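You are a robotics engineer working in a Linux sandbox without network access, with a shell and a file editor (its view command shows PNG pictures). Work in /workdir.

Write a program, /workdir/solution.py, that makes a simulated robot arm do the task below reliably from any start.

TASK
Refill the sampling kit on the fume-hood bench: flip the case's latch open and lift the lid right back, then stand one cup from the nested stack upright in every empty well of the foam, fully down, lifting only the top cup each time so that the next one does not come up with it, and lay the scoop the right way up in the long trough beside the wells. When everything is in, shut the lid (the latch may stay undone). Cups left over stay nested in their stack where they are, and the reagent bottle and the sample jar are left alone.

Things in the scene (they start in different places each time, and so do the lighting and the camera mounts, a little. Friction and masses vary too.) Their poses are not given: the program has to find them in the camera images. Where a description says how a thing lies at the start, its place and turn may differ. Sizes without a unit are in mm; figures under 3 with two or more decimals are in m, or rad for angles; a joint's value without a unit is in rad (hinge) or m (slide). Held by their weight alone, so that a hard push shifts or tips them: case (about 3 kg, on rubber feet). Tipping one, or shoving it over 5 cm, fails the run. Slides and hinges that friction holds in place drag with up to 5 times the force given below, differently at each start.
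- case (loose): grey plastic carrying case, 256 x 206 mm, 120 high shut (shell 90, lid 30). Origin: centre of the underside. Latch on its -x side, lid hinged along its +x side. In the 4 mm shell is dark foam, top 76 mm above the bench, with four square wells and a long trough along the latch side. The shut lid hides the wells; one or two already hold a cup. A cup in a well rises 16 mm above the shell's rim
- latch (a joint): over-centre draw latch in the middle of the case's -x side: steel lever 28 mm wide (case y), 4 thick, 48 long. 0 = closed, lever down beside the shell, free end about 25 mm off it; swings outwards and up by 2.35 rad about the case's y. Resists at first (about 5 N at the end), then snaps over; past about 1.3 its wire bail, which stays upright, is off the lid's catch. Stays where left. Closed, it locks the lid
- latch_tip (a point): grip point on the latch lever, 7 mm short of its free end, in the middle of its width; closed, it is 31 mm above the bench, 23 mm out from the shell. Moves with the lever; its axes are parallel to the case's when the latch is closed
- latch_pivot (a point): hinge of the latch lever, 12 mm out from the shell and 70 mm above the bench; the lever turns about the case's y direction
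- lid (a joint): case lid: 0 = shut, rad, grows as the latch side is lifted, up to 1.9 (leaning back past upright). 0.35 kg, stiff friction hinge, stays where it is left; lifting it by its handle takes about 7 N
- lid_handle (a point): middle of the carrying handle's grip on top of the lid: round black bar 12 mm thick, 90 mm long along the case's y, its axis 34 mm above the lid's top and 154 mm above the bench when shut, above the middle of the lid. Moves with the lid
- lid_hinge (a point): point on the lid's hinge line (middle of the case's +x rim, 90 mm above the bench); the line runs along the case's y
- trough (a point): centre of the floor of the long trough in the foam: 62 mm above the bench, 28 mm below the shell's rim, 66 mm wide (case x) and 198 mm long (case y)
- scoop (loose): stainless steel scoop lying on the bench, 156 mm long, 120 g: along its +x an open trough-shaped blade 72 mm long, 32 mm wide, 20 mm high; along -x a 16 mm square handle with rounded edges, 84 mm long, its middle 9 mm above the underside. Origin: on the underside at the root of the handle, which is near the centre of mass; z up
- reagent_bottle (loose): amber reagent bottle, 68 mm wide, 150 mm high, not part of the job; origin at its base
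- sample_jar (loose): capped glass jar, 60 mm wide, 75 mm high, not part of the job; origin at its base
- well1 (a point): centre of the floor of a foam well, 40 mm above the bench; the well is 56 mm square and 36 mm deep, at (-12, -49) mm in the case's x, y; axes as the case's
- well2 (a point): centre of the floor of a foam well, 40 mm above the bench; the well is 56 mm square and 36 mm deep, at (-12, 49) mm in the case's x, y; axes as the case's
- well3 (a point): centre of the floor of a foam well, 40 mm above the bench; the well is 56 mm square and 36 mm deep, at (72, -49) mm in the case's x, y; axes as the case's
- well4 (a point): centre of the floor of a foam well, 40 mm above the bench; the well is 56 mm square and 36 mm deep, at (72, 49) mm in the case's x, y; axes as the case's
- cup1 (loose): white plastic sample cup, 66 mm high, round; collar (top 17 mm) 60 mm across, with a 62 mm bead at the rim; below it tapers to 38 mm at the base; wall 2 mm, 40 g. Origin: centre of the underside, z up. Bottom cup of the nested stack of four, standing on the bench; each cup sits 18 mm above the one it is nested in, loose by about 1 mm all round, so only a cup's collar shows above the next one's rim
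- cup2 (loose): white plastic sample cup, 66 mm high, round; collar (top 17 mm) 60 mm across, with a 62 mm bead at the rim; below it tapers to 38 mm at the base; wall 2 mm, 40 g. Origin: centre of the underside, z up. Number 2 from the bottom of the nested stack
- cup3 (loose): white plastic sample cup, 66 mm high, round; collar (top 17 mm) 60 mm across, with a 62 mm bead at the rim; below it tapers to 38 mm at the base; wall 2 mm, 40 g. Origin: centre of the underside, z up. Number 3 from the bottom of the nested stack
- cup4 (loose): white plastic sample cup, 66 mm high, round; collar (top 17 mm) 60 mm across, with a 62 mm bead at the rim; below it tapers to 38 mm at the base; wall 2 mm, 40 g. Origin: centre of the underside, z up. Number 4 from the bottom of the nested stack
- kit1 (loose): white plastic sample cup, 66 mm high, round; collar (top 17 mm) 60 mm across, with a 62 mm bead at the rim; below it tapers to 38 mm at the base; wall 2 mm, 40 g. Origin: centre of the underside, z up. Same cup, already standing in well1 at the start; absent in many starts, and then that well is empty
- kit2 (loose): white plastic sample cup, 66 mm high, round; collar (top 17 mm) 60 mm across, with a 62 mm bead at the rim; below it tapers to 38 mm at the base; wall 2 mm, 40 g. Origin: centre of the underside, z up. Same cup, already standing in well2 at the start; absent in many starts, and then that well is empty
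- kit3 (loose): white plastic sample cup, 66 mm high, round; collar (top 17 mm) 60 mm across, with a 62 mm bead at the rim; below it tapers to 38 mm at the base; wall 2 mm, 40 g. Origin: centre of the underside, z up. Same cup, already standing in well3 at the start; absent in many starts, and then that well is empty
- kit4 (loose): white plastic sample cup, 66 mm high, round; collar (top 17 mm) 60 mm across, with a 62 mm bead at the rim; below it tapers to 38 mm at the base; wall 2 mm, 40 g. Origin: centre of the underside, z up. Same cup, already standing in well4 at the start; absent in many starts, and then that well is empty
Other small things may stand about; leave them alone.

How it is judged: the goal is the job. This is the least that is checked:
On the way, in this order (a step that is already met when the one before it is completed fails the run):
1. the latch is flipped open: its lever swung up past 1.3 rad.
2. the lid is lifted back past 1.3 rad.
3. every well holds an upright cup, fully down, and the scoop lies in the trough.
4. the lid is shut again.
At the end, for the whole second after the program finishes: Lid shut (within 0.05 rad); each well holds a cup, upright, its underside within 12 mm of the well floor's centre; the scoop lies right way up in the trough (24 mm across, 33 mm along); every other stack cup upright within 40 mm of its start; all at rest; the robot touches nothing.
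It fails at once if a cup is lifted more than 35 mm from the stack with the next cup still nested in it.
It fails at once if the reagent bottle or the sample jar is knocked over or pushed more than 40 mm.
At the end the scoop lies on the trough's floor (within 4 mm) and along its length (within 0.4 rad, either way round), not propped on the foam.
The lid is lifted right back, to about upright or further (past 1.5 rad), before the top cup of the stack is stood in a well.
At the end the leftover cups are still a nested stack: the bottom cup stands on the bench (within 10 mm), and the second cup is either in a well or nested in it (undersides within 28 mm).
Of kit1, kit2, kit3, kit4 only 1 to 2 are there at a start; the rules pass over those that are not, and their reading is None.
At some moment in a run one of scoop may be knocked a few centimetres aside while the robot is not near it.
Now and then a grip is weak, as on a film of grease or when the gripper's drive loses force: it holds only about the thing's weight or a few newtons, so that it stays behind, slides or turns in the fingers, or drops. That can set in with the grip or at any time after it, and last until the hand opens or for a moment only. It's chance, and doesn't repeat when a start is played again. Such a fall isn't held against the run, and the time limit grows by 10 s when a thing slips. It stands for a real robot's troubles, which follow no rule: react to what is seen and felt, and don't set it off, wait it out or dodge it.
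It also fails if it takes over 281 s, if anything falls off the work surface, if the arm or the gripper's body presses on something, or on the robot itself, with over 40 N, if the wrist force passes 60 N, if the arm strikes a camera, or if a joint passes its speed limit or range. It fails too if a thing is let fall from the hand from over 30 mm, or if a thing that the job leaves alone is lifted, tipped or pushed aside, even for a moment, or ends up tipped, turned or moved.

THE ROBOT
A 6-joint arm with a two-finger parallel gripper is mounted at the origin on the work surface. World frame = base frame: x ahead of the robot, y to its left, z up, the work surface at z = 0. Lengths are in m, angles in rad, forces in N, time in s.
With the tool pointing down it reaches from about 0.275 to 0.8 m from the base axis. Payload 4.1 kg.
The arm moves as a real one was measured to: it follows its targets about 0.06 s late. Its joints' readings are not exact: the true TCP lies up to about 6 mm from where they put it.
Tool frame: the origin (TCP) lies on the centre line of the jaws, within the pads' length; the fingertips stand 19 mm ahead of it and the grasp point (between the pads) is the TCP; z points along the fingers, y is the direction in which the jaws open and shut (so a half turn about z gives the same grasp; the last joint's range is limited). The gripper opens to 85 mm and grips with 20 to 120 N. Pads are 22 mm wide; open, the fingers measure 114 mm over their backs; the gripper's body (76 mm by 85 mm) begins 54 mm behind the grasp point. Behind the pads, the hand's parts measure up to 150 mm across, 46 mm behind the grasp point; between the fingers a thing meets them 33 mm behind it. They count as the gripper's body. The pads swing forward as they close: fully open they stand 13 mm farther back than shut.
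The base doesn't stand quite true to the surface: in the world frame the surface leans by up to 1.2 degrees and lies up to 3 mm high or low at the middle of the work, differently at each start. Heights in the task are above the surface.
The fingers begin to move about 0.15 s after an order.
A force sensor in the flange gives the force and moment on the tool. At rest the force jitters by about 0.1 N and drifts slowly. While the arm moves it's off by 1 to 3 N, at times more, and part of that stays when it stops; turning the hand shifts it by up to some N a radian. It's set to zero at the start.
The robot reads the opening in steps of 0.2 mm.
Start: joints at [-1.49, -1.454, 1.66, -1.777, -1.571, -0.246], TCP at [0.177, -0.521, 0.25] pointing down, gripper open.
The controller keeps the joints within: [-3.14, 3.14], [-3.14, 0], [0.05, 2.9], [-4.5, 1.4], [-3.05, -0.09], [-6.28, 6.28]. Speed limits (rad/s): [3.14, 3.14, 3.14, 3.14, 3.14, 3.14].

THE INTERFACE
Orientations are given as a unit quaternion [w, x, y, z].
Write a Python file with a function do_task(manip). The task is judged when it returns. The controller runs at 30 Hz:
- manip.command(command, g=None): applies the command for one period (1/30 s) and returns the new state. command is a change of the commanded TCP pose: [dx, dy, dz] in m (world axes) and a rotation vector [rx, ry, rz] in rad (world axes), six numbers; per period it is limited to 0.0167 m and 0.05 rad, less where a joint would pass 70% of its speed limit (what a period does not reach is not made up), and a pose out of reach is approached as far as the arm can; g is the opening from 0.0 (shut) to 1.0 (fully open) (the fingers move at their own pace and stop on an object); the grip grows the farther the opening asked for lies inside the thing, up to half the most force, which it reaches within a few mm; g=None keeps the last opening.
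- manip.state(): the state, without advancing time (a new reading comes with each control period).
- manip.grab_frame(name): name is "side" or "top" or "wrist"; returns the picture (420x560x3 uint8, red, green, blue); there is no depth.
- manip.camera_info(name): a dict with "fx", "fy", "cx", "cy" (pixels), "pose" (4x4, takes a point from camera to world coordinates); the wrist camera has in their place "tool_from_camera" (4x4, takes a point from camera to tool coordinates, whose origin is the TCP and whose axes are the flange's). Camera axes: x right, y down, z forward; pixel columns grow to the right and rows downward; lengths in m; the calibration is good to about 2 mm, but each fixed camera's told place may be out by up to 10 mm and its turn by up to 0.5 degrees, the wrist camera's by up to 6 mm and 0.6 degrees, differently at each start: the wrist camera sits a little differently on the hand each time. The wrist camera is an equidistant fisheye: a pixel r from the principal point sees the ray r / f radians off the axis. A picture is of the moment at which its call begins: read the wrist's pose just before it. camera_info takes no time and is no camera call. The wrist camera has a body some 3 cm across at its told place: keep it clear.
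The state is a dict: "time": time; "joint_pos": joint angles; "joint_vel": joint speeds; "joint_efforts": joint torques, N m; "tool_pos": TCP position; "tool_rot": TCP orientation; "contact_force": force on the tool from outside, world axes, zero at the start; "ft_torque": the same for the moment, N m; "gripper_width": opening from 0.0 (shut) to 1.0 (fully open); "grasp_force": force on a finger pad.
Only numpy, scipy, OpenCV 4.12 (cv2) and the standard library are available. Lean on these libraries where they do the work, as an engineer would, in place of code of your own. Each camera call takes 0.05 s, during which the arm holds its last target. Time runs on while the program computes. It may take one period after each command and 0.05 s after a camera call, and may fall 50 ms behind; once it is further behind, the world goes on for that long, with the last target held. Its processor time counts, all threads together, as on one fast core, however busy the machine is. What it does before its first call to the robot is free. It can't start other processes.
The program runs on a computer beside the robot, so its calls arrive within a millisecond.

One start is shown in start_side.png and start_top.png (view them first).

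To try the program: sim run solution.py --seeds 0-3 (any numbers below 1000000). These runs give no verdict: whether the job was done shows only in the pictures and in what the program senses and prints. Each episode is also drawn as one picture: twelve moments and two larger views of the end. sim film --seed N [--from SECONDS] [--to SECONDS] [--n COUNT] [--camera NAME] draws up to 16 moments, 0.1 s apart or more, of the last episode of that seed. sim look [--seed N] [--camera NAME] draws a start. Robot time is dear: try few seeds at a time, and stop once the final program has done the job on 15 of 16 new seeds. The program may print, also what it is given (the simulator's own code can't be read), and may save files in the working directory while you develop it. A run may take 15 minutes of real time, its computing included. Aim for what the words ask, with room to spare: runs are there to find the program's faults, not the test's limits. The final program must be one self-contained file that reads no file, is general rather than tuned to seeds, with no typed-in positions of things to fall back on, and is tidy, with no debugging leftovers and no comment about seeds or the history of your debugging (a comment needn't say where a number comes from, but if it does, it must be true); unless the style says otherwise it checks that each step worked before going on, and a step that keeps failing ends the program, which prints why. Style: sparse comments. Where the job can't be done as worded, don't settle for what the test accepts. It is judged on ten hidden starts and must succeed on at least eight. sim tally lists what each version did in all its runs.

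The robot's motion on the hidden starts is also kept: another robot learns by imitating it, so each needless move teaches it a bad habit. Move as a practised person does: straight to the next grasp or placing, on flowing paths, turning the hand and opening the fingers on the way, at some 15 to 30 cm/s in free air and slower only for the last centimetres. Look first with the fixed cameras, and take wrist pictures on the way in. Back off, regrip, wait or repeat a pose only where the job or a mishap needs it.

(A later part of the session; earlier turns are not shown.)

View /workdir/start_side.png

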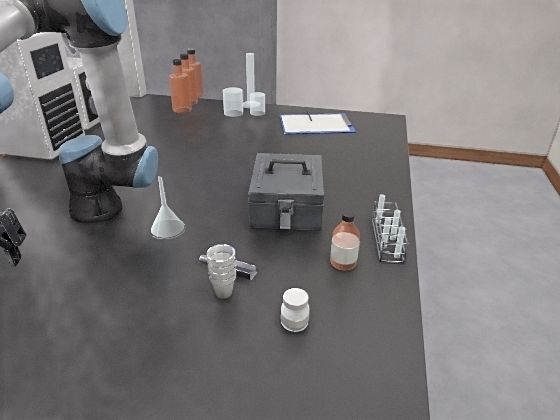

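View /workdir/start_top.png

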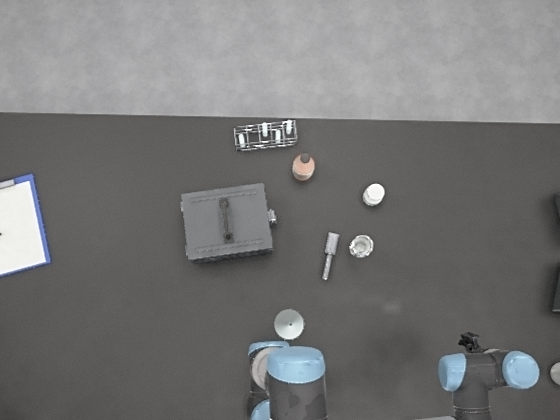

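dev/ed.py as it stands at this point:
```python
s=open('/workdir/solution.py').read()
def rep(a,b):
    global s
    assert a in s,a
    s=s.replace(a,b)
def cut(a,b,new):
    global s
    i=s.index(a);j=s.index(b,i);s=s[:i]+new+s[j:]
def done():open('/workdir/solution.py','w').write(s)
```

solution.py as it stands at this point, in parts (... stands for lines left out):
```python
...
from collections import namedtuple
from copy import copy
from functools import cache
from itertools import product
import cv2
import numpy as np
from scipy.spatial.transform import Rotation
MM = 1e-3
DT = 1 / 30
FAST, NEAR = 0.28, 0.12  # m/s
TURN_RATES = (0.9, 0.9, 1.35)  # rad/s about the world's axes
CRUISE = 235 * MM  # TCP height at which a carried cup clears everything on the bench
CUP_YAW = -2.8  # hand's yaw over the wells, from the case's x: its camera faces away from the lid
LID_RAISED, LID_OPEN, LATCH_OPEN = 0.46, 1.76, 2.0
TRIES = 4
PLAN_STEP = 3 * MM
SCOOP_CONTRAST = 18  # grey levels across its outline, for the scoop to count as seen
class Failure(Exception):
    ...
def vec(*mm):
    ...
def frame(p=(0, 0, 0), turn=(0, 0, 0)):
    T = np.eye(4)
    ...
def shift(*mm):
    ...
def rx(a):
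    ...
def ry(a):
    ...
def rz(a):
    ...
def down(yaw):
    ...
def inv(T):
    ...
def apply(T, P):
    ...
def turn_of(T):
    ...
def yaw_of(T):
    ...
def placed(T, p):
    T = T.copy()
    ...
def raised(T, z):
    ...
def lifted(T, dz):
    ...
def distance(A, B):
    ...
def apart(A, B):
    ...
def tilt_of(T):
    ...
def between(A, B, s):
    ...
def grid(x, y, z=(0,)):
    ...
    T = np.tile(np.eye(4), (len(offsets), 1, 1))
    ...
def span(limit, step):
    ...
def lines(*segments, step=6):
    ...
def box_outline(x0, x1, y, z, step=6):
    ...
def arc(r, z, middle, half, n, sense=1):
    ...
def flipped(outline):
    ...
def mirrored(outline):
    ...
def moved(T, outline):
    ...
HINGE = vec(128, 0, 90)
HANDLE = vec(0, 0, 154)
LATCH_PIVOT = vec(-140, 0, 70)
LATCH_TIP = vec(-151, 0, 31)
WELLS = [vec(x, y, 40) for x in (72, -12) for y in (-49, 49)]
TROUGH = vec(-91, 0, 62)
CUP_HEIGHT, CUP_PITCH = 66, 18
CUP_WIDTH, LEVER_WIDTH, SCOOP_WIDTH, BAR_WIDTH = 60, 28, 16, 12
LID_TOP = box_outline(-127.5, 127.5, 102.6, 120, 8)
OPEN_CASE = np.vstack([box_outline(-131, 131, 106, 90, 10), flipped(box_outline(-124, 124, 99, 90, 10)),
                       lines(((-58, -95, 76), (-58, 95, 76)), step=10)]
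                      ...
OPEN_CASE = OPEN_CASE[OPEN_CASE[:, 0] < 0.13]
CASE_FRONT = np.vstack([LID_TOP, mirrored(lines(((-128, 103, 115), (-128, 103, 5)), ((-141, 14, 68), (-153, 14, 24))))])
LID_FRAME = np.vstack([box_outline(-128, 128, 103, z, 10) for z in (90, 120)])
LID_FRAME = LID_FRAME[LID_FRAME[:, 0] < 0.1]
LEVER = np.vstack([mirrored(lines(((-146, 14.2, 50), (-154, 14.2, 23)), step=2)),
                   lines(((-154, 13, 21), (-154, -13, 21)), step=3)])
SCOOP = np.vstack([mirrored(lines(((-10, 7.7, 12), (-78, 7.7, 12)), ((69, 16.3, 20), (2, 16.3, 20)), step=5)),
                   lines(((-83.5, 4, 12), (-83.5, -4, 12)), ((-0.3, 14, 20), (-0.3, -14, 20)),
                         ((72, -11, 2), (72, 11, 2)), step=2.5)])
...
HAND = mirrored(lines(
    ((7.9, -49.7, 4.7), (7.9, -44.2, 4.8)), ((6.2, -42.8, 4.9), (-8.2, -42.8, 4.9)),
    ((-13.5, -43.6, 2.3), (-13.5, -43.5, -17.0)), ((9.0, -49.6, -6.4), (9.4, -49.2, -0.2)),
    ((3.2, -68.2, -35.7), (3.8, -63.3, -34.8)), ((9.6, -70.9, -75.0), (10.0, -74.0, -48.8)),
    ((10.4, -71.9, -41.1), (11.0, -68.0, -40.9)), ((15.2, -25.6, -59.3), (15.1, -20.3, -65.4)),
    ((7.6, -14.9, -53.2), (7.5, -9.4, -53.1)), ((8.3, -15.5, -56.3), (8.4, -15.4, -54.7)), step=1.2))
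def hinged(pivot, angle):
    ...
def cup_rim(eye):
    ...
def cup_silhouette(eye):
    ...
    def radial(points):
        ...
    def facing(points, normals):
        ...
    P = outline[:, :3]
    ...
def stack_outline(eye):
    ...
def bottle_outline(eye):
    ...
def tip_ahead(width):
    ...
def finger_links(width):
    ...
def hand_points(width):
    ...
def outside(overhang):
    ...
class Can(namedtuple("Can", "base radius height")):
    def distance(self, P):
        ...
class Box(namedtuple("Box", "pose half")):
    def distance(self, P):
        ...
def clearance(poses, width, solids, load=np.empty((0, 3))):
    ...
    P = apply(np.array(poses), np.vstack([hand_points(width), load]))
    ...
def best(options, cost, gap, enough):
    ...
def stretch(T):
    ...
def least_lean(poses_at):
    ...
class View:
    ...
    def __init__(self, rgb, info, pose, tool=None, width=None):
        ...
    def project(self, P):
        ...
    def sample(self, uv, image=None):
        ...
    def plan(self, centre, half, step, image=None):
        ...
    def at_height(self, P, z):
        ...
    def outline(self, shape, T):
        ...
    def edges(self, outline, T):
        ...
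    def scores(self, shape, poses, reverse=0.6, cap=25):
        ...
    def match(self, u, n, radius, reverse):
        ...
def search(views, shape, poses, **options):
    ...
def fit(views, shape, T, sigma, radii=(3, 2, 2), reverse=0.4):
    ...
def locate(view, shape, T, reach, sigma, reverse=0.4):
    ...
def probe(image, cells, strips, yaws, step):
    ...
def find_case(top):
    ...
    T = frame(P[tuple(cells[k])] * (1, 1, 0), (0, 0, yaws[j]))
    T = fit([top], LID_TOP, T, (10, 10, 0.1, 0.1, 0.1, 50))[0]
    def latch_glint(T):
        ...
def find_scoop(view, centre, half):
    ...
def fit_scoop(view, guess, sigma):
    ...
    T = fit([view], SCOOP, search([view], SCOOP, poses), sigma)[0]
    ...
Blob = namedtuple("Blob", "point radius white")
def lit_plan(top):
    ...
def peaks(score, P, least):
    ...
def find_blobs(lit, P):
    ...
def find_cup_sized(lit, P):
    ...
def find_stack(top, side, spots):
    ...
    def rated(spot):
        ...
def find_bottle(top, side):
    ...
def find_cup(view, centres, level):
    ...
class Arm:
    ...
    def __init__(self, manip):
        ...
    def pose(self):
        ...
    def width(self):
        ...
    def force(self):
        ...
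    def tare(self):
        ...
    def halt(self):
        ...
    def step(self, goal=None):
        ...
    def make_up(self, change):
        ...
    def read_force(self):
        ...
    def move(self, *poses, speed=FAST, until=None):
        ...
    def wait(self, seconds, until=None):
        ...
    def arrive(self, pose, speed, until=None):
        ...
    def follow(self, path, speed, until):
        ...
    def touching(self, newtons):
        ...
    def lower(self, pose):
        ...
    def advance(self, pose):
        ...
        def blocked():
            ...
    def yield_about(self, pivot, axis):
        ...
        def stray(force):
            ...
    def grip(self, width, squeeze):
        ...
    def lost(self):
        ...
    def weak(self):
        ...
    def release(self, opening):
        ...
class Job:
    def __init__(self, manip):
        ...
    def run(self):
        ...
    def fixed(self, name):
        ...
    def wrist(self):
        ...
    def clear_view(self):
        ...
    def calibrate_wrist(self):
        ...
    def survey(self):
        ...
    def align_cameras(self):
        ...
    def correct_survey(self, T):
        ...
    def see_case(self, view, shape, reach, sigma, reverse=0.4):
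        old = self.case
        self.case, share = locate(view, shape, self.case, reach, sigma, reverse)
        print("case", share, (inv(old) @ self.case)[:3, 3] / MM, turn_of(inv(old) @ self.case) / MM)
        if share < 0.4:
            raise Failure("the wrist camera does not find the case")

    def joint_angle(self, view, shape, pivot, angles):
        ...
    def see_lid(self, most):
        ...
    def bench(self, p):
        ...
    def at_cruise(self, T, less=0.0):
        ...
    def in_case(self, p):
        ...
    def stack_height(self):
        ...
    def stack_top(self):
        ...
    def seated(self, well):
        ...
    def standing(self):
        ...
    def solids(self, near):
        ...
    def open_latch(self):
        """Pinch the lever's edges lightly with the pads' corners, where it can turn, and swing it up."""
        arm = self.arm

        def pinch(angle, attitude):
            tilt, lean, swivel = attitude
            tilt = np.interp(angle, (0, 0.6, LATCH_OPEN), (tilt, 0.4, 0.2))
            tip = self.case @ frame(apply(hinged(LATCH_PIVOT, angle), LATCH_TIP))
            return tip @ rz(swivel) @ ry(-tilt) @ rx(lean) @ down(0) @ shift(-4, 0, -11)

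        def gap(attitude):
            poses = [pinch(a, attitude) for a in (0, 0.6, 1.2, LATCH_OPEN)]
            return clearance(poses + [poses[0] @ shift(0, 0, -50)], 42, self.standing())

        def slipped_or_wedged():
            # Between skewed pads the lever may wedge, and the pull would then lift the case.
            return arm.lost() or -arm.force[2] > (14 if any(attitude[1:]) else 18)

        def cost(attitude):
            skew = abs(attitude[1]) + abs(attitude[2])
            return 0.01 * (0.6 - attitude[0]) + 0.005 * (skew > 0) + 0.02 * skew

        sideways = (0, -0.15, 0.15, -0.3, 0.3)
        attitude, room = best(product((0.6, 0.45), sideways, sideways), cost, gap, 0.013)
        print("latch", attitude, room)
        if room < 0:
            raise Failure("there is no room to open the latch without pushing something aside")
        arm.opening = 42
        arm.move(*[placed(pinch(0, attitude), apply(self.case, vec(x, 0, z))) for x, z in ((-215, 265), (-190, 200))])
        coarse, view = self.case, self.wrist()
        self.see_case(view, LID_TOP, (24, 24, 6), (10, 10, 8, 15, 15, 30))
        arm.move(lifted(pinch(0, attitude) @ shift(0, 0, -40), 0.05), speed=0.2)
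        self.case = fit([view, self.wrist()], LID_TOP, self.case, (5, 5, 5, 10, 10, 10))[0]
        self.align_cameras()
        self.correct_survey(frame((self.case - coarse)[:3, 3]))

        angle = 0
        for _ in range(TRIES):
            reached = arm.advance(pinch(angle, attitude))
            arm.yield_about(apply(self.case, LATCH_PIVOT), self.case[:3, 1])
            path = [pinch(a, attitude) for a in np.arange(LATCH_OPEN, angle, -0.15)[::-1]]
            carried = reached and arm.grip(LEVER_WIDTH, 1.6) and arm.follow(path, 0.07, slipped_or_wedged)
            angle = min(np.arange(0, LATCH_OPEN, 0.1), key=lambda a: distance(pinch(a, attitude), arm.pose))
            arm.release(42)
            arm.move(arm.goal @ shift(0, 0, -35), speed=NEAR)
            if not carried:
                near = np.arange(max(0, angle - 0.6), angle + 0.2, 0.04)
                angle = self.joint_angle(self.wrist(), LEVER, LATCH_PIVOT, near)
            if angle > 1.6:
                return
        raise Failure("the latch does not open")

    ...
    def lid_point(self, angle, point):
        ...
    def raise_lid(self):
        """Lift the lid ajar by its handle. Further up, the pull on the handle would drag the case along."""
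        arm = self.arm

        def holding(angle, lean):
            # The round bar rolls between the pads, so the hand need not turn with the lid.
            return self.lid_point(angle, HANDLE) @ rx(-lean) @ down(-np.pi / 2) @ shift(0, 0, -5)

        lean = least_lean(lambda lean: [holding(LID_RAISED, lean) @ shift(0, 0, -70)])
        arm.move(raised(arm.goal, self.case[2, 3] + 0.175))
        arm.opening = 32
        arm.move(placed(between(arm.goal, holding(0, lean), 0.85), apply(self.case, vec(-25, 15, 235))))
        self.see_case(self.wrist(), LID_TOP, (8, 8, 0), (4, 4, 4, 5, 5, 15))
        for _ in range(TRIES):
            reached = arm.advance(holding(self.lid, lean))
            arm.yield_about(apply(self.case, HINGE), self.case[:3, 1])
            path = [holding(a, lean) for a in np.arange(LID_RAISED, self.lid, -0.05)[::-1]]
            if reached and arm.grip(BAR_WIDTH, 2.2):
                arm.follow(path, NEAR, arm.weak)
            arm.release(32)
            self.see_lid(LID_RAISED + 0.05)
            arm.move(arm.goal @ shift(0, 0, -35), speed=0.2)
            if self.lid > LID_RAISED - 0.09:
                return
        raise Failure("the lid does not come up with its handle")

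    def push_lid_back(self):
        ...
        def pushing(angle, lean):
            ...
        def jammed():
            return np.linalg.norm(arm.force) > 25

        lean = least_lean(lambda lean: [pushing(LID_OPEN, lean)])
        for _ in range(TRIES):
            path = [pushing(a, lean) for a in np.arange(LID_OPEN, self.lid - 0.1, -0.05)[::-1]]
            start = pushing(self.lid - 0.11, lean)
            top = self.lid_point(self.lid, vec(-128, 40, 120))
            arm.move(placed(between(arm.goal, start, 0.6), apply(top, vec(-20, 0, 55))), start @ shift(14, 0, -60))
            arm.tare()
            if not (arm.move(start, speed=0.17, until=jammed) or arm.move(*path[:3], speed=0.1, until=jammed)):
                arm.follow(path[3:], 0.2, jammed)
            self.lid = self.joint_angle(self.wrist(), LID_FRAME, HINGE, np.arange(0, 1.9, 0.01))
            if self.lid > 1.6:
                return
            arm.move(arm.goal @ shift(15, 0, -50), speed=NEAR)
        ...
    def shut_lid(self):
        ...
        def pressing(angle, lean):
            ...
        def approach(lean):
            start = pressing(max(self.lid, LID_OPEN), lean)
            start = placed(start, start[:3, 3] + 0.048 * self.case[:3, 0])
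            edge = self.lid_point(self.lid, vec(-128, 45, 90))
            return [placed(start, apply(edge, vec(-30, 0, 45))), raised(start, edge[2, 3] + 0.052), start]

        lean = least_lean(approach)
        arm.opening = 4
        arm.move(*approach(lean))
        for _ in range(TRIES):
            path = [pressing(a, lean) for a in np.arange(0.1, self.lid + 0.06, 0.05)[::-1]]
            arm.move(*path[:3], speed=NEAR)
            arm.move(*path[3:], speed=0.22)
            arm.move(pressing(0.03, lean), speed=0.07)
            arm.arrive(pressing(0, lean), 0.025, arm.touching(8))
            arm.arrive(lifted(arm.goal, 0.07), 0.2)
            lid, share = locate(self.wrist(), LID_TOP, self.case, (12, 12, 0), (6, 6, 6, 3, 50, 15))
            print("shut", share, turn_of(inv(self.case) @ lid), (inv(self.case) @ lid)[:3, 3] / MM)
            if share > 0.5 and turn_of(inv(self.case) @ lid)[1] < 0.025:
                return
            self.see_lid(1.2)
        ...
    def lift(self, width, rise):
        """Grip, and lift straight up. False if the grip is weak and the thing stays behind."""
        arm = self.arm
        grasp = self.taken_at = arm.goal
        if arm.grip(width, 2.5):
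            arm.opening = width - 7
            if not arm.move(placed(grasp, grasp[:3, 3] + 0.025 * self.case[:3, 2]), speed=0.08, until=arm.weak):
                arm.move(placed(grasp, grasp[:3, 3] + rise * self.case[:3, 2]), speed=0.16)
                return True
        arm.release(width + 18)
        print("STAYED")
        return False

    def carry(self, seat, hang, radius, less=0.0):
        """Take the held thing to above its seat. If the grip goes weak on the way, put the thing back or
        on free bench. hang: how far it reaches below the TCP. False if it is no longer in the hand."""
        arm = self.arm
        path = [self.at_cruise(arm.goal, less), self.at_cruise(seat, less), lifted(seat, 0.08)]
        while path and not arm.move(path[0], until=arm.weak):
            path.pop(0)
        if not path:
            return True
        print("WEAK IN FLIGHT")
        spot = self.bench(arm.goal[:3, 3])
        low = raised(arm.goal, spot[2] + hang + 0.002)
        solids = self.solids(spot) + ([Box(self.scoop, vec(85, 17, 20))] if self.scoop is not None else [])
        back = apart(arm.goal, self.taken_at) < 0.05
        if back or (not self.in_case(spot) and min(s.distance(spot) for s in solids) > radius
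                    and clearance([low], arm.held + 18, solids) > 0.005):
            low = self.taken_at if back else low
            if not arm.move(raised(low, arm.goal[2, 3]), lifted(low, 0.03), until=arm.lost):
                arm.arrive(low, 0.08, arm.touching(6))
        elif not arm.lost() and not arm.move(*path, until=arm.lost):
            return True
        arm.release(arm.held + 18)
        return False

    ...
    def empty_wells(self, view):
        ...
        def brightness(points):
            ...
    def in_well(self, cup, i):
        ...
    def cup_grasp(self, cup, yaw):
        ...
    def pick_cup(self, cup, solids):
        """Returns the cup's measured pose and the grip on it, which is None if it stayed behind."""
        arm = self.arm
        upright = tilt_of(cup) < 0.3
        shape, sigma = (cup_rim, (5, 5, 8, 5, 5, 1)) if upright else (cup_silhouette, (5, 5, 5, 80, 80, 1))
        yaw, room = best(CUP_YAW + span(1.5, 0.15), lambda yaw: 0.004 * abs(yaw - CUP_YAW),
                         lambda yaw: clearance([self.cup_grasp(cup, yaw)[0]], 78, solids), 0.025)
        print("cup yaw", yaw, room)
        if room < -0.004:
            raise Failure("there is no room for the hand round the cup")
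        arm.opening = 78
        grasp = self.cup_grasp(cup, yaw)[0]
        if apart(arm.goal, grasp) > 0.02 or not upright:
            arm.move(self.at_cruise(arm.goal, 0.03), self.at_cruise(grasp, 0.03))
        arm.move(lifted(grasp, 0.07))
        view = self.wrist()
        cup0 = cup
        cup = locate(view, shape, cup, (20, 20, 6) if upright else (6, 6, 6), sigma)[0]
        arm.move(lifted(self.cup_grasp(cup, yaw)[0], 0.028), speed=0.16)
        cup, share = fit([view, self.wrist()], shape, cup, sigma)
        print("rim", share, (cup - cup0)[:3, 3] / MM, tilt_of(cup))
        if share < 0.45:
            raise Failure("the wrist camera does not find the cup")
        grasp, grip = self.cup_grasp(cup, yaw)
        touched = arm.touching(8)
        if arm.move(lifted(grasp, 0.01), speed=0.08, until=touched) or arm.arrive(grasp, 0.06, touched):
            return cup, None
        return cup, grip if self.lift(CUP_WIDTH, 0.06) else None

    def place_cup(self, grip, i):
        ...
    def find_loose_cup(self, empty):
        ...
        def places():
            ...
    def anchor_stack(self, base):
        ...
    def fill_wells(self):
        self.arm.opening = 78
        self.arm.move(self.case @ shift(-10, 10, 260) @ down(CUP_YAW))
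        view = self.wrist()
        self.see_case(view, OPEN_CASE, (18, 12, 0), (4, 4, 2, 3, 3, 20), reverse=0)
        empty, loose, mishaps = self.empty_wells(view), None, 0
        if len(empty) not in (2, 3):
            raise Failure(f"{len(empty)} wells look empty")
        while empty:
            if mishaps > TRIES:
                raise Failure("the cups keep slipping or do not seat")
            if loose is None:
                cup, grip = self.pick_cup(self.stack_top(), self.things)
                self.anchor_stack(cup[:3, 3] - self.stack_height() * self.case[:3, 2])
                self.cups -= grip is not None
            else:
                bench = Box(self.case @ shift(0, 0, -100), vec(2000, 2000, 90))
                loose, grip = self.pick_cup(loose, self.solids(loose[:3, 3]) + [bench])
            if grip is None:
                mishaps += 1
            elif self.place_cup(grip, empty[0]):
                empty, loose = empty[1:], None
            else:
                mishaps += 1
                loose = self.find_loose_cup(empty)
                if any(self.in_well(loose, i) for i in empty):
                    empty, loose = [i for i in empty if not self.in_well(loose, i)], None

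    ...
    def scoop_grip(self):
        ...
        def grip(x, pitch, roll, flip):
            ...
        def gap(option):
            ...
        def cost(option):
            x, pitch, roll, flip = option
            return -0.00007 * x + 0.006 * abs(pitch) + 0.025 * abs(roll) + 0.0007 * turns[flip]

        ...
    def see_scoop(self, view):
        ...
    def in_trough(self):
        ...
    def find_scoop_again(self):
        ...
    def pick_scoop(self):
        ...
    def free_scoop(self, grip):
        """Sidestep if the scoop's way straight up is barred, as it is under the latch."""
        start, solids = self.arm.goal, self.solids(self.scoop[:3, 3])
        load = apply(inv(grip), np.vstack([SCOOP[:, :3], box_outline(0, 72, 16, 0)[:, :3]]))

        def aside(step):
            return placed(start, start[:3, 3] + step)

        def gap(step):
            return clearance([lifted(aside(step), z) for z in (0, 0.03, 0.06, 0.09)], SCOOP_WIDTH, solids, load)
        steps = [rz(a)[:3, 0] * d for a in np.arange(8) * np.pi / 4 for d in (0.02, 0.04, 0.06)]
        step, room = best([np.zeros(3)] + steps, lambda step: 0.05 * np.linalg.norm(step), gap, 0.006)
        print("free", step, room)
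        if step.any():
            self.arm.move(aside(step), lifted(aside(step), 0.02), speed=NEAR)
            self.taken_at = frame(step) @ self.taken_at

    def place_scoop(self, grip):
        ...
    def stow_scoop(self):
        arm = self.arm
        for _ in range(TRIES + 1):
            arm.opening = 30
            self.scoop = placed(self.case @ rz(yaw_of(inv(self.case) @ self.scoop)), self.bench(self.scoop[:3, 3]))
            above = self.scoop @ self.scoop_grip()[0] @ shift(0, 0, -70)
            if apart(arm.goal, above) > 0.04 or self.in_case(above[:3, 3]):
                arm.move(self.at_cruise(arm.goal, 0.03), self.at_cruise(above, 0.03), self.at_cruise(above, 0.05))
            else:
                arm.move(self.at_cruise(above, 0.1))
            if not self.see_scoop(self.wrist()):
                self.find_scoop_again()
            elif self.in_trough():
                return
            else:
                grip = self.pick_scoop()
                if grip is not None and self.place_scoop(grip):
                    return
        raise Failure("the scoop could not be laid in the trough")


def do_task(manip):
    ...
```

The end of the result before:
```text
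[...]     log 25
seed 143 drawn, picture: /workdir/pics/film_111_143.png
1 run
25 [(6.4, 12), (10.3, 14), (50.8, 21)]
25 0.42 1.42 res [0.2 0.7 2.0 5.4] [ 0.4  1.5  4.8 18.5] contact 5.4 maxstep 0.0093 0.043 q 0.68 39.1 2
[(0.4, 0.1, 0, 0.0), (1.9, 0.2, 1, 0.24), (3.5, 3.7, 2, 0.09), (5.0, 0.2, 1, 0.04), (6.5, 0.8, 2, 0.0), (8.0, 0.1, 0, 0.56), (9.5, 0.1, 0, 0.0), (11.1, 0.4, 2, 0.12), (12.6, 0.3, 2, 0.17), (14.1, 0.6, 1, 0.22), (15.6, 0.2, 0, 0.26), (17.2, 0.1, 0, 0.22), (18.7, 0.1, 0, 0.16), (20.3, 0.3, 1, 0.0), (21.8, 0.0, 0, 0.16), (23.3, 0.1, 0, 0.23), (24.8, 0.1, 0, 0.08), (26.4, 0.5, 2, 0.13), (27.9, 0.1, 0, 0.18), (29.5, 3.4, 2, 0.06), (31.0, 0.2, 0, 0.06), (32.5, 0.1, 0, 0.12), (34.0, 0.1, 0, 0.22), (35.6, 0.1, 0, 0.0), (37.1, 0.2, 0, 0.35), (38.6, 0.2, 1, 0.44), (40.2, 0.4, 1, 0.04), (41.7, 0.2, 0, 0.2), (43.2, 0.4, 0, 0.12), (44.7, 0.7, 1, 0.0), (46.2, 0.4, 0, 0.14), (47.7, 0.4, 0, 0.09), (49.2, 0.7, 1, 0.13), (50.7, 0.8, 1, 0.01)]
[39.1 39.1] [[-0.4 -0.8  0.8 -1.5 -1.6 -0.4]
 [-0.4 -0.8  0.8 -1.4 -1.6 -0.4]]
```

```bash
cd /workdir/dev; cat > e.py <<'E'
from ed import *
import ed,re
rep("""            return -0.00007 * x + 0.006 * abs(pitch) + 0.025 * abs(roll) + 0.0007 * turns[flip]
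""","""            swing = np.linalg.norm((self.scoop @ grip(*option) - self.arm.goal)[:3, 2])
            return -0.00007 * x + 0.004 * (abs(pitch) + swing) + 0.02 * abs(roll) + 0.0007 * turns[flip]
""")
done()
open('/workdir/dev/debug_version.py','w').write(ed.s)
ed.s='\n'.join(l for l in ed.s.split('\n') if not (l.strip().startswith('print("')))
rep("        old = self.case\n","")
rep("        cup0 = cup\n","")
rep("        step, room = best([np.zeros(3)] + steps, lambda step: 0.05 * np.linalg.norm(step), gap, 0.006)","        step = best([np.zeros(3)] + steps, lambda step: 0.05 * np.linalg.norm(step), gap, 0.006)[0]")
rep("        arm.release(width + 18)\n        return False","        print(\"The grip did not hold at lifting; gripping again.\")\n        arm.release(width + 18)\n        return False")
rep("        spot = self.bench(arm.goal[:3, 3])\n","        print(\"The grip went weak on the way.\")\n        spot = self.bench(arm.goal[:3, 3])\n")
rep("""                return
        raise Failure("the latch does not""","""                return
            print("The latch is not open yet.")
        raise Failure("the latch does not""")
rep("""                return
        raise Failure("the lid does not come""","""                return
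            print("The lid is not ajar yet.")
        raise Failure("the lid does not come""")
rep("""            arm.move(arm.goal @ shift(15, 0, -50)""","""            print("The lid is not right back yet.")
            arm.move(arm.goal @ shift(15, 0, -50)""")
rep("""            self.see_lid(1.2)""","""            print("The lid is not shut yet.")
            self.see_lid(1.2)""")
rep("""                loose = self.find_loose_cup(empty)""","""                print("The cup is not in its well; looking for it.")
                loose = self.find_loose_cup(empty)""")
rep("""                self.find_scoop_again()""","""                print("The scoop is not where it was; looking for it.")
                self.find_scoop_again()""")
done()
E
python3 e.py; cd ..; awk 'length>120{print FILENAME":"FNR": "length}' solution.py; python3 -m pyflakes solution.py; grep -n print solution.py; python3 - <<'E'
import re,ast
s=open('/workdir/solution.py').read();t=ast.parse(s)
names={n.name for n in ast.walk(t) if isinstance(n,(ast.FunctionDef,ast.ClassDef))}|{n.id for n in ast.walk(t) if isinstance(n,ast.Name)}|{n.attr for n in ast.walk(t) if isinstance(n,ast.Attribute) and isinstance(n.ctx,ast.Store)}
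print([n for n in names if len(re.findall(r'\b'+n+r'\b',s))==1 and n not in dir(__builtins__)])
E
sed -n '/^class Arm/,$p' solution.py
```

```text
solution.py:1219: 121
911:            print("The latch is not open yet.")
943:            print("The lid is not ajar yet.")
972:            print("The lid is not right back yet.")
1002:            print("The lid is not shut yet.")
1017:        print("The grip did not hold at lifting; gripping again.")
1030:        print("The grip went weak on the way.")
1178:                print("The cup is not in its well; looking for it.")
1303:                print("The scoop is not where it was; looking for it.")
1319:        print(f"Stopped: {reason}.")
['do_task']
class Arm:
    """Streams poses through a short smoothing window, so that successive moves blend."""

    def __init__(self, manip):
        self.manip = manip
        self.state = manip.state()
        self.sent = self.pose
        self.opening, self.held = 85, 0
        self.weights = np.hanning(13)[1:-1] / 6
        self.give = np.zeros(3)
        self.stray = None
        self.clipped_at = -np.inf
        self.start = self.sent[:3, :3]
        self.bias = np.zeros(3)
        self.normal, self.moment = np.eye(3) * 0.5, np.zeros(3)
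        self.zero = np.zeros(3)
        self.recent = [np.zeros(3)]
        self.halt()

    @property
    def pose(self):
        turn = Rotation.from_quat(self.state["tool_rot"], scalar_first=True)
        return frame(self.state["tool_pos"], turn.as_rotvec())

    @property
    def width(self):
        return self.state["gripper_width"] * 85

    @property
    def force(self):
        return self.recent[-1] - self.zero

    def tare(self):
        self.zero = np.mean(self.recent, 0)

    def halt(self):
        self.goal = self.sent
        self.queue = [self.sent] * len(self.weights)
        self.give = np.zeros(3)

    def step(self, goal=None):
        self.goal = self.goal if goal is None else goal
        self.queue = self.queue[1:] + [self.goal]
        T = np.tensordot(self.weights, self.queue, 1)
        u, _, v = np.linalg.svd(T[:3, :3])
        T[:3, :3] = u @ v
        if self.stray:
            self.give += self.stray(self.force) * 0.4 * MM * DT
        else:
            self.give -= np.clip(0.05 * self.give, -0.3 * MM, 0.3 * MM)
        T[:3, 3] += self.give
        change = np.r_[T[:3, 3] - self.sent[:3, 3], turn_of(T @ inv(self.sent))]
        self.state = self.manip.command(change, np.clip(self.opening / 85, 0, 1))
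        self.sent = T
        self.make_up(change)
        self.read_force()

    def make_up(self, change):
        """The controller drops motion that is too fast for a joint or out of reach: see where it is heading."""
        pose, lag = self.pose, 1.4
        heading = placed(frame(turn=lag * change[3:]) @ pose, pose[:3, 3] + lag * change[:3])
        if np.abs(self.state["joint_vel"]).max() > 2.0 or distance(heading, self.sent) > 0.008:
            self.clipped_at = self.state["time"]
        if self.state["time"] < self.clipped_at + 0.5:
            self.sent = between(self.sent, heading, 0.25)

    def read_force(self):
        # The sensor's offset turns with the hand; it is learnt while the hand is empty.
        turned = self.pose[:3, :3] - self.start
        if self.state["grasp_force"] < 1 and not self.stray:
            self.normal += turned.T @ turned
            self.moment += turned.T @ self.state["contact_force"]
            self.bias = np.linalg.solve(self.normal, self.moment)
        self.recent = self.recent[-4:] + [self.state["contact_force"] - turned @ self.bias]
        if np.linalg.norm(self.recent[-1]) > 48:
            raise Failure("the hand meets too much force")

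    def move(self, *poses, speed=FAST, until=None):
        """Head through the poses without stopping at the last. True if `until` cut it short."""
        for B in poses:
            A = self.goal
            seconds = max(distance(A, B) / speed, np.linalg.norm(turn_of(B @ inv(A)) / TURN_RATES))
            n = max(1, int(np.ceil(seconds / DT)))
            for i in range(1, n + 1):
                self.step(between(A, B, i / n))
                if until and until():
                    self.halt()
                    return True
        return False

    def wait(self, seconds, until=None):
        for _ in range(round(seconds / DT)):
            self.step()
            if until and until():
                return True
        return False

    def arrive(self, pose, speed, until=None):
        if self.move(pose, speed=speed, until=until):
            return True
        if self.wait(0.3, until):
            self.halt()
            return True
        return False

    def follow(self, path, speed, until):
        """True if the end of the path is reached."""
        return not (self.move(*path[:-1], speed=speed, until=until) or self.arrive(path[-1], speed, until))

    def touching(self, newtons):
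        """A test for the hand being pushed up, counted from now."""
        self.tare()
        return lambda: self.force[2] > newtons

    def lower(self, pose):
        """Come down on a pose, ever slower, and stop early on touching something."""
        self.move(lifted(pose, 0.04), speed=0.2)
        touched = self.touching(6)
        return self.move(lifted(pose, 0.01), speed=0.1, until=touched) or self.arrive(pose, 0.04, touched)

    def advance(self, pose):
        """Come on to a pose along the fingers. False if something is in the way."""
        self.move(pose @ shift(0, 0, -35), speed=0.2)
        self.tare()

        def blocked():
            return self.force @ pose[:3, 2] < -10
        return not (self.move(pose @ shift(0, 0, -12), speed=NEAR, until=blocked) or self.arrive(pose, 0.06, blocked))

    def yield_about(self, pivot, axis):
        """Give way to every force but the one that turns a joint."""
        def stray(force):
            along = np.cross(axis, self.sent[:3, 3] - pivot)
            force = force - along * (force @ along) / (along @ along)
            return force - np.clip(force, -3, 3)
        self.tare()
        self.stray = stray

    def grip(self, width, squeeze):
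        self.held, self.opening = width, width - squeeze
        self.wait(1.0, lambda: self.state["grasp_force"] > 8)
        self.wait(0.1)
        return not self.lost()

    def lost(self):
        return abs(self.width + 1 - self.held) > 4 or self.state["grasp_force"] < 0.3

    def weak(self):
        return self.lost() or self.state["grasp_force"] < 8

    def release(self, opening):
        enough = min(max(self.width, self.held) + 4, opening - 1.5)
        self.opening = opening
        self.wait(1.0, lambda: self.width > enough)
        self.stray = None


# ---------------------------------------------------------------- the job

class Job:
    def __init__(self, manip):
        self.manip = manip
        self.info = {name: manip.camera_info(name) for name in ("top", "side", "wrist")}
        self.mounts = {name: self.info[name]["pose"] for name in ("top", "side")}
        self.arm = Arm(manip)
        self.home = self.arm.pose
        self.lid = 0.0
        self.cups = 4

    def run(self):
        self.calibrate_wrist()
        self.survey()
        self.open_latch()
        self.raise_lid()
        self.push_lid_back()
        self.fill_wells()
        self.stow_scoop()
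        self.shut_lid()

    # Looking

    def fixed(self, name):
        return View(self.manip.grab_frame(name), self.info[name], self.mounts[name])

    def wrist(self):
        self.arm.state = self.manip.state()
        tool = self.arm.pose
        return View(self.manip.grab_frame("wrist"), self.info["wrist"], tool @ self.camera, tool, self.arm.width)

    def clear_view(self):
        """After a mishap: take the arm out of the top camera's way and look."""
        arm = self.arm
        arm.move(self.at_cruise(arm.goal))
        arm.arrive(placed(arm.goal, self.home[:3, 3]), FAST)
        return self.fixed("top")

    def calibrate_wrist(self):
        """Correct the wrist camera's told mount from where it sees the open fingers."""
        told = self.info["wrist"]["tool_from_camera"]
        view = View(self.manip.grab_frame("wrist"), self.info["wrist"], told)
        origin = frame(told[:3, 3])
        outline = moved(inv(origin), HAND)
        T = search([view], outline[::3], origin @ grid(span(7, 1), span(7, 1), span(6, 2)), reverse=0)
        T, share = fit([view], outline, T, (3, 3, 3, 6, 6, 6), (4, 3, 2, 2, 2), reverse=0)
        if share < 0.6:
            raise Failure("the wrist camera does not show the fingers")
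        self.camera = origin @ inv(T) @ told

    def survey(self):
        top, side = self.first = self.fixed("top"), self.fixed("side")
        self.case = find_case(top)
        self.align_cameras()
        self.scoop = find_scoop(top, vec(520, 0, 0), 0.42)
        if self.scoop is None:
            raise Failure("the scoop is not in sight")
        bottle = find_bottle(top, side)
        plan = lit_plan(top)
        self.spots = find_cup_sized(*plan)
        self.stack = find_stack(top, side, self.spots)
        self.things = [Can(bottle, r * MM, h * MM) for r, h in ((34, 105), (26, 122), (16, 150))]
        for blob in find_blobs(*plan):
            p = top.at_height(blob.point, 0.08)
            if not self.in_case(p) and all(np.linalg.norm((p - base)[:2]) > 0.04 for base in (bottle, self.stack)):
                # The white things, jar and dish, are low; anything else is taken to be tall.
                height = 0.078 if blob.white > 0.8 else 0.16
                self.things.append(Can(top.at_height(blob.point, 0.04) * (1, 1, 0), blob.radius + 0.002, height))

    def align_cameras(self):
        """Shift the fixed cameras so that their first pictures agree with the case's pose."""
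        for name, view, shape in zip(("top", "side"), self.first, (LID_TOP, CASE_FRONT)):
            across = frame(turn=turn_of(view.pose))
            seen = search([view], shape, across @ grid(span(33, 3), span(33, 3)) @ inv(across) @ self.case)
            seen = fit([view], shape, seen, (10, 10, 4, 3, 3, 8))[0]
            centre = vec(0, 0, 120)
            view.pose = self.mounts[name] = frame(apply(self.case, centre) - apply(seen, centre)) @ view.pose

    def correct_survey(self, T):
        self.stack = self.bench(apply(T, self.stack))
        self.scoop = placed(T @ self.scoop, self.bench(apply(T, self.scoop[:3, 3])))
        self.things = [can._replace(base=self.bench(apply(T, can.base))) for can in self.things]

    def see_case(self, view, shape, reach, sigma, reverse=0.4):
        self.case, share = locate(view, shape, self.case, reach, sigma, reverse)
        if share < 0.4:
            raise Failure("the wrist camera does not find the case")

    def joint_angle(self, view, shape, pivot, angles):
        poses = np.array([self.case @ hinged(pivot, a) for a in angles])
        return angles[view.scores(shape, poses, reverse=1).argmax()]

    def see_lid(self, most):
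        """Measure the lid's angle from above, allowing for the case having crept along the bench."""
        view, hinge, outline = self.wrist(), self.case @ frame(HINGE), moved(frame(-HINGE), LID_TOP)
        poses = [hinge @ shift(x, 0, 0) @ ry(a) for x in range(-2, 12, 2) for a in np.arange(0, most, 0.01)]
        lid = fit([view], outline, search([view], outline, poses), (5, 3, 1, 5, 60, 10), (5, 4, 3, 2, 2))[0]
        self.lid = max(0, turn_of(inv(hinge) @ lid)[1])

    # What is where

    def bench(self, p):
        """The point of the bench's surface under p."""
        return apply(self.case, apply(inv(self.case), p) * (1, 1, 0))

    def at_cruise(self, T, less=0.0):
        return raised(T, self.bench(T[:3, 3])[2] + CRUISE - less)

    def in_case(self, p):
        return np.all(abs(apply(inv(self.case), p)[:2]) < (0.135, 0.11))

    def stack_height(self):
        return (CUP_HEIGHT + CUP_PITCH * (self.cups - 1)) * MM

    def stack_top(self):
        return placed(self.case, self.stack) @ frame((0, 0, self.stack_height()))

    def seated(self, well):
        return self.case @ frame(well) @ shift(0, 0, CUP_HEIGHT)

    def standing(self):
        return self.things + [Can(self.stack, 0.032, self.stack_height())]

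    def solids(self, near):
        """What the hand must keep clear of near a point, with the latch and the lid open."""
        lid = Box(self.case @ hinged(HINGE, self.lid) @ shift(0, 0, 105), vec(128, 103, 15))
        latch = Box(self.case @ shift(-158, 0, 92), vec(30, 21, 33))
        shell = [] if self.in_case(near) else [Box(self.case @ shift(0, 0, 45), vec(131, 106, 45))]
        return self.standing() + [lid, latch] + shell

    # Latch

    def open_latch(self):
        """Pinch the lever's edges lightly with the pads' corners, where it can turn, and swing it up."""
        arm = self.arm

        def pinch(angle, attitude):
            tilt, lean, swivel = attitude
            tilt = np.interp(angle, (0, 0.6, LATCH_OPEN), (tilt, 0.4, 0.2))
            tip = self.case @ frame(apply(hinged(LATCH_PIVOT, angle), LATCH_TIP))
            return tip @ rz(swivel) @ ry(-tilt) @ rx(lean) @ down(0) @ shift(-4, 0, -11)

        def gap(attitude):
            poses = [pinch(a, attitude) for a in (0, 0.6, 1.2, LATCH_OPEN)]
            return clearance(poses + [poses[0] @ shift(0, 0, -50)], 42, self.standing())

        def slipped_or_wedged():
            # Between skewed pads the lever may wedge, and the pull would then lift the case.
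            return arm.lost() or -arm.force[2] > (14 if any(attitude[1:]) else 18)

        def cost(attitude):
            skew = abs(attitude[1]) + abs(attitude[2])
            return 0.01 * (0.6 - attitude[0]) + 0.005 * (skew > 0) + 0.02 * skew

        sideways = (0, -0.15, 0.15, -0.3, 0.3)
        attitude, room = best(product((0.6, 0.45), sideways, sideways), cost, gap, 0.013)
        if room < 0:
            raise Failure("there is no room to open the latch without pushing something aside")
        arm.opening = 42
        arm.move(*[placed(pinch(0, attitude), apply(self.case, vec(x, 0, z))) for x, z in ((-215, 265), (-190, 200))])
        coarse, view = self.case, self.wrist()
        self.see_case(view, LID_TOP, (24, 24, 6), (10, 10, 8, 15, 15, 30))
        arm.move(lifted(pinch(0, attitude) @ shift(0, 0, -40), 0.05), speed=0.2)
        self.case = fit([view, self.wrist()], LID_TOP, self.case, (5, 5, 5, 10, 10, 10))[0]
        self.align_cameras()
        self.correct_survey(frame((self.case - coarse)[:3, 3]))

        angle = 0
        for _ in range(TRIES):
            reached = arm.advance(pinch(angle, attitude))
            arm.yield_about(apply(self.case, LATCH_PIVOT), self.case[:3, 1])
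            path = [pinch(a, attitude) for a in np.arange(LATCH_OPEN, angle, -0.15)[::-1]]
            carried = reached and arm.grip(LEVER_WIDTH, 1.6) and arm.follow(path, 0.07, slipped_or_wedged)
            angle = min(np.arange(0, LATCH_OPEN, 0.1), key=lambda a: distance(pinch(a, attitude), arm.pose))
            arm.release(42)
            arm.move(arm.goal @ shift(0, 0, -35), speed=NEAR)
            if not carried:
< truncated lines 347-465 >
... less), self.at_cruise(seat, less), lifted(seat, 0.08)]
        while path and not arm.move(path[0], until=arm.weak):
            path.pop(0)
        if not path:
            return True
        print("The grip went weak on the way.")
        spot = self.bench(arm.goal[:3, 3])
        low = raised(arm.goal, spot[2] + hang + 0.002)
        solids = self.solids(spot) + ([Box(self.scoop, vec(85, 17, 20))] if self.scoop is not None else [])
        back = apart(arm.goal, self.taken_at) < 0.05
        if back or (not self.in_case(spot) and min(s.distance(spot) for s in solids) > radius
                    and clearance([low], arm.held + 18, solids) > 0.005):
            low = self.taken_at if back else low
            if not arm.move(raised(low, arm.goal[2, 3]), lifted(low, 0.03), until=arm.lost):
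                arm.arrive(low, 0.08, arm.touching(6))
        elif not arm.lost() and not arm.move(*path, until=arm.lost):
            return True
        arm.release(arm.held + 18)
        return False

    # Cups

    def empty_wells(self, view):
        """A cup shows as a white ring where there is otherwise only dark foam."""
        def brightness(points):
            return view.sample(view.project(apply(self.case, points)))
        foam = np.percentile(brightness(grid((-49, 30), span(85, 10), (76,))[:, :3, 3]), 60)
        rings = [np.median(brightness(well + arc(25, 62, 0, 3, 24)[:, :3])) for well in WELLS]
        return [i for i, ring in enumerate(rings) if ring < 1.25 * foam]

    def in_well(self, cup, i):
        offset = inv(self.seated(WELLS[i])) @ cup
        return np.hypot(*offset[:2, 3]) < 0.011 and abs(offset[2, 3]) < 0.009 and tilt_of(offset) < 0.2

    def cup_grasp(self, cup, yaw):
        """The hand's pose on a cup's collar, and the same relative to the cup."""
        axis = (inv(self.case) @ cup)[:3, 2]
        tilt = np.arccos(min(axis[2], 1))
        # The fingertips reach 12 mm down the collar, well short of the rim of a cup below.
        grip = shift(0, 0, -12) @ down(0) @ shift(0, 0, -tip_ahead(CUP_WIDTH))
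        if tilt < 0.3:
            return placed(self.case @ rz(yaw), cup[:3, 3]) @ grip, grip
        # A fallen cup is taken aslant, so that the hand leans the other way once the cup is upright.
        grip = shift(0, 0, -9) @ ry(0.42 * tilt) @ down(0) @ shift(0, 0, 8 - tip_ahead(CUP_WIDTH))
        lying = self.case @ rz(np.arctan2(-axis[1], -axis[0])) @ ry(-tilt) @ rz(yaw - CUP_YAW)
        return placed(lying, cup[:3, 3]) @ grip, grip

    def pick_cup(self, cup, solids):
        """Returns the cup's measured pose and the grip on it, which is None if it stayed behind."""
        arm = self.arm
        upright = tilt_of(cup) < 0.3
        shape, sigma = (cup_rim, (5, 5, 8, 5, 5, 1)) if upright else (cup_silhouette, (5, 5, 5, 80, 80, 1))
        yaw, room = best(CUP_YAW + span(1.5, 0.15), lambda yaw: 0.004 * abs(yaw - CUP_YAW),
                         lambda yaw: clearance([self.cup_grasp(cup, yaw)[0]], 78, solids), 0.025)
        if room < -0.004:
            raise Failure("there is no room for the hand round the cup")
        arm.opening = 78
        grasp = self.cup_grasp(cup, yaw)[0]
        if apart(arm.goal, grasp) > 0.02 or not upright:
            arm.move(self.at_cruise(arm.goal, 0.03), self.at_cruise(grasp, 0.03))
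        arm.move(lifted(grasp, 0.07))
        view = self.wrist()
        cup = locate(view, shape, cup, (20, 20, 6) if upright else (6, 6, 6), sigma)[0]
        arm.move(lifted(self.cup_grasp(cup, yaw)[0], 0.028), speed=0.16)
        cup, share = fit([view, self.wrist()], shape, cup, sigma)
        if share < 0.45:
            raise Failure("the wrist camera does not find the cup")
        grasp, grip = self.cup_grasp(cup, yaw)
        touched = arm.touching(8)
        if arm.move(lifted(grasp, 0.01), speed=0.08, until=touched) or arm.arrive(grasp, 0.06, touched):
            return cup, None
        return cup, grip if self.lift(CUP_WIDTH, 0.06) else None

    def place_cup(self, grip, i):
        """Stand the held cup in a well. False if it does not end up there."""
        arm = self.arm
        seated = self.seated(WELLS[i]) @ rz(CUP_YAW)
        target = lifted(seated, 0.004)
        if not self.carry(target @ grip, 0.068, 0.04):
            return False
        view = self.wrist()
        expected = view.tool @ inv(grip)
        held, share = locate(view, cup_rim, lifted(expected, -0.003), (4, 0, 5), (4, 2, 6, 30, 150, 1))
        slip = inv(expected) @ held
        if share > 0.6 and (np.linalg.norm(slip[:3, 3]) > 0.003 or tilt_of(slip) > 0.07):
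            grip = inv(held) @ view.tool
        arm.lower(target @ grip)
        arm.release(74)
        cup, share = locate(self.wrist(), cup_rim, seated, (6, 6, 4), (4, 4, 6, 40, 40, 1))
        arm.move(lifted(arm.goal, 0.025), speed=NEAR)
        arm.move(self.at_cruise(arm.goal, 0.03))
        return share > 0.5 and self.in_well(cup, i)

    def find_loose_cup(self, empty):
        """After a slip: look under the hand, then wherever the top camera sees something new."""
        arm = self.arm
        known = [self.seated(w) for i, w in enumerate(WELLS) if i not in empty] + [self.stack_top()]

        def places():
            below = self.bench(arm.goal[:3, 3])
            yield lambda z: below + (0, 0, z)
            top = self.clear_view()
            old = self.spots + [top.at_height(apply(T, vec(0, 0, -20)), 0) for T in known]
            for spot in find_cup_sized(*lit_plan(top)):
                if all(np.linalg.norm(spot - p) > 0.02 for p in old):
                    yield lambda z: top.at_height(spot, self.bench(spot)[2] + z)

        for place in places():
            heights = (0.028, 0.036)
            if self.in_case(place(0.09)):
                heights = np.arange(0.058, 0.135, 0.015)
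            elif np.linalg.norm(place(0) - self.stack) < 0.04:
                heights = np.r_[heights, self.stack_height() + vec(-12, 3, 18)]
            centres = [place(z) for z in heights]
            arm.move(self.at_cruise(arm.goal, 0.03))
            arm.arrive(self.at_cruise(placed(self.case @ down(CUP_YAW), centres[0]), 0.02), FAST)
            cup, share = find_cup(self.wrist(), centres, self.case)
            if share > 0.5 and all(distance(cup, T) > 0.011 for T in known):
                return cup
        raise Failure("a cup slipped from the hand and cannot be found")

    def anchor_stack(self, base):
        """The survey is true at the case; turn it about there to agree with where the stack is found."""
        origin = self.case[:3, 3]
        lever = self.stack - origin
        angle = np.cross(lever, base - self.stack)[2] / (lever @ lever)
        self.correct_survey(frame(origin) @ rz(angle) @ frame(-origin))
        self.stack = base

    def fill_wells(self):
        self.arm.opening = 78
        self.arm.move(self.case @ shift(-10, 10, 260) @ down(CUP_YAW))
        view = self.wrist()
        self.see_case(view, OPEN_CASE, (18, 12, 0), (4, 4, 2, 3, 3, 20), reverse=0)
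        empty, loose, mishaps = self.empty_wells(view), None, 0
        if len(empty) not in (2, 3):
            raise Failure(f"{len(empty)} wells look empty")
        while empty:
            if mishaps > TRIES:
                raise Failure("the cups keep slipping or do not seat")
            if loose is None:
                cup, grip = self.pick_cup(self.stack_top(), self.things)
                self.anchor_stack(cup[:3, 3] - self.stack_height() * self.case[:3, 2])
                self.cups -= grip is not None
            else:
                bench = Box(self.case @ shift(0, 0, -100), vec(2000, 2000, 90))
                loose, grip = self.pick_cup(loose, self.solids(loose[:3, 3]) + [bench])
            if grip is None:
                mishaps += 1
            elif self.place_cup(grip, empty[0]):
                empty, loose = empty[1:], None
            else:
                mishaps += 1
                print("The cup is not in its well; looking for it.")
                loose = self.find_loose_cup(empty)
                if any(self.in_well(loose, i) for i in empty):
                    empty, loose = [i for i in empty if not self.in_well(loose, i)], None

    # Scoop

    def scoop_grip(self):
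        """The hand's pose relative to the scoop that keeps clear of its neighbours: as it comes in,
        and once the square handle has lined up with the pads."""
        solids = self.solids(self.scoop[:3, 3])

        def grip(x, pitch, roll, flip):
            tip = 2.5 + 11 * np.sin(abs(pitch)) + 20 * np.sin(abs(roll))
            x = min(x, -15 - 16 * pitch)  # leaning pads must stay clear of the blade
            return shift(x, 0, min(tip, 9)) @ rx(roll) @ ry(pitch) @ down(flip) @ shift(0, 0, -tip_ahead(SCOOP_WIDTH))

        def gap(option):
            T = self.scoop @ grip(*option)
            return clearance([T] + [T @ shift(0, 0, -d) for d in (35, 70)], 30, solids)

        def cost(option):
            x, pitch, roll, flip = option
            swing = np.linalg.norm((self.scoop @ grip(*option) - self.arm.goal)[:3, 2])
            return -0.00007 * x + 0.004 * (abs(pitch) + swing) + 0.02 * abs(roll) + 0.0007 * turns[flip]

        # Yaws are counted from the hand's yaw over the trough; the wrist must not wind past them.
        trough = inv(self.case @ rz(-np.pi / 2))
        now = yaw_of(trough @ self.arm.goal)
        yaws = {flip: yaw_of(trough @ self.scoop @ rz(flip)) for flip in (0, np.pi)}
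        turns = {flip: abs(a - now) + abs(a) for flip, a in yaws.items() if abs(a) < 2.3 and abs(a - now) < 3}
        options = product((-15, -30, -45, -60, -72), (0, -0.25, 0.25, -0.5, 0.5), (0, -0.15, 0.15, -0.3, 0.3), turns)
        (x, pitch, roll, flip), room = best([o for o in options if abs(o[1]) + 2 * abs(o[2]) < 0.9], cost, gap, 0.013)
        return grip(x, pitch, roll, flip), rx(-roll) @ grip(x, pitch, roll, flip), room

    def see_scoop(self, view):
        results = []
        for z in (62, 76, 90, 106) if self.in_case(self.scoop[:3, 3]) else (0,):
            centre = self.bench(self.scoop[:3, 3]) + vec(0, 0, z)
            for guess in (placed(self.scoop, centre), find_scoop(view, centre, 0.17)):
                if guess is not None:
                    T = placed(self.case, self.bench(guess[:3, 3])) @ shift(0, 0, z) @ rz(yaw_of(inv(self.case) @ guess))
                    results.append(fit_scoop(view, T, (5, 5, 8, 150, 150, 50) if z else (5, 5, 2, 3, 3, 50)))
        T, contrast = max(results, key=lambda r: r[1])
        if contrast > SCOOP_CONTRAST:
            self.scoop = T
        return contrast > SCOOP_CONTRAST

    def in_trough(self):
        offset = inv(self.case @ frame(TROUGH)) @ self.scoop
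        return np.all(abs(offset[:3, 3]) < vec(17, 28, 8)) and abs(offset[0, 0]) < 0.25 and tilt_of(offset) < 0.12

    def find_scoop_again(self):
        top = self.clear_view()
        scoop = find_scoop(top, vec(520, 0, 0), 0.42)
        if scoop is None:
            raise Failure("the scoop is not in sight")
        p = top.at_height(scoop[:3, 3], 0.08)
        self.scoop = placed(scoop, self.bench(p if self.in_case(p) else scoop[:3, 3]))

    def pick_scoop(self):
        """Returns the grip on the scoop, or None if it stayed behind."""
        arm = self.arm
        coming, grip, room = self.scoop_grip()
        if room < -0.004:
            raise Failure("there is no room for the hand round the scoop")
        above = self.scoop @ coming @ shift(0, 0, -70)
        if apart(arm.goal, above) > 0.02 or np.linalg.norm(turn_of(above @ inv(arm.goal))) > 0.3:
            arm.move(raised(above, arm.goal[2, 3]))
        arm.move(above, speed=0.22)
        self.scoop = fit_scoop(self.wrist(), self.scoop, (3, 3, 1.5, 3, 3, 30))[0]
        grasp = self.scoop @ coming
        arm.move(grasp @ shift(0, 0, -40), speed=0.2)
        touched = arm.touching(6)
        if not arm.move(grasp @ shift(0, 0, -12), speed=NEAR, until=touched):
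            arm.arrive(grasp, 0.05, touched)
        if distance(arm.goal, grasp) > 0.008 or not self.lift(SCOOP_WIDTH, 0.03):
            return None
        self.free_scoop(grip)
        return grip

    def free_scoop(self, grip):
        """Sidestep if the scoop's way straight up is barred, as it is under the latch."""
        start, solids = self.arm.goal, self.solids(self.scoop[:3, 3])
        load = apply(inv(grip), np.vstack([SCOOP[:, :3], box_outline(0, 72, 16, 0)[:, :3]]))

        def aside(step):
            return placed(start, start[:3, 3] + step)

        def gap(step):
            return clearance([lifted(aside(step), z) for z in (0, 0.03, 0.06, 0.09)], SCOOP_WIDTH, solids, load)
        steps = [rz(a)[:3, 0] * d for a in np.arange(8) * np.pi / 4 for d in (0.02, 0.04, 0.06)]
        step = best([np.zeros(3)] + steps, lambda step: 0.05 * np.linalg.norm(step), gap, 0.006)[0]
        if step.any():
            self.arm.move(aside(step), lifted(aside(step), 0.02), speed=NEAR)
            self.taken_at = frame(step) @ self.taken_at

    def place_scoop(self, grip):
        """Lay the held scoop in the trough. False if it is not seen to lie there."""
        arm = self.arm
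        laid = min((self.case @ frame(TROUGH) @ rz(a) @ shift(6, 0, 0) for a in (np.pi / 2, -np.pi / 2)),
                   key=lambda T: (T @ grip)[:3, 0] @ self.case[:3, 1])
        seat = lifted(laid, 0.004) @ grip
        self.scoop = None
        if not self.carry(seat, grip[2, 3], 0.09, 0.035):
            self.scoop = arm.goal @ inv(grip)
            return False
        arm.lower(seat)
        arm.release(26)
        arm.move(lifted(seat, 0.03), speed=NEAR)
        arm.move(self.at_cruise(seat, 0.02))
        self.scoop, contrast = fit_scoop(self.wrist(), laid, (5, 5, 3, 30, 30, 60))
        return contrast > SCOOP_CONTRAST and self.in_trough()

    def stow_scoop(self):
        arm = self.arm
        for _ in range(TRIES + 1):
            arm.opening = 30
            self.scoop = placed(self.case @ rz(yaw_of(inv(self.case) @ self.scoop)), self.bench(self.scoop[:3, 3]))
            above = self.scoop @ self.scoop_grip()[0] @ shift(0, 0, -70)
            if apart(arm.goal, above) > 0.04 or self.in_case(above[:3, 3]):
                arm.move(self.at_cruise(arm.goal, 0.03), self.at_cruise(above, 0.03), self.at_cruise(above, 0.05))
            else:
                arm.move(self.at_cruise(above, 0.1))
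            if not self.see_scoop(self.wrist()):
                print("The scoop is not where it was; looking for it.")
                self.find_scoop_again()
            elif self.in_trough():
                return
            else:
                grip = self.pick_scoop()
                if grip is not None and self.place_scoop(grip):
                    return
        raise Failure("the scoop could not be laid in the trough")


def do_task(manip):
    cv2.setNumThreads(1)
    try:
        Job(manip).run()
    except Failure as reason:
        print(f"Stopped: {reason}.")
```

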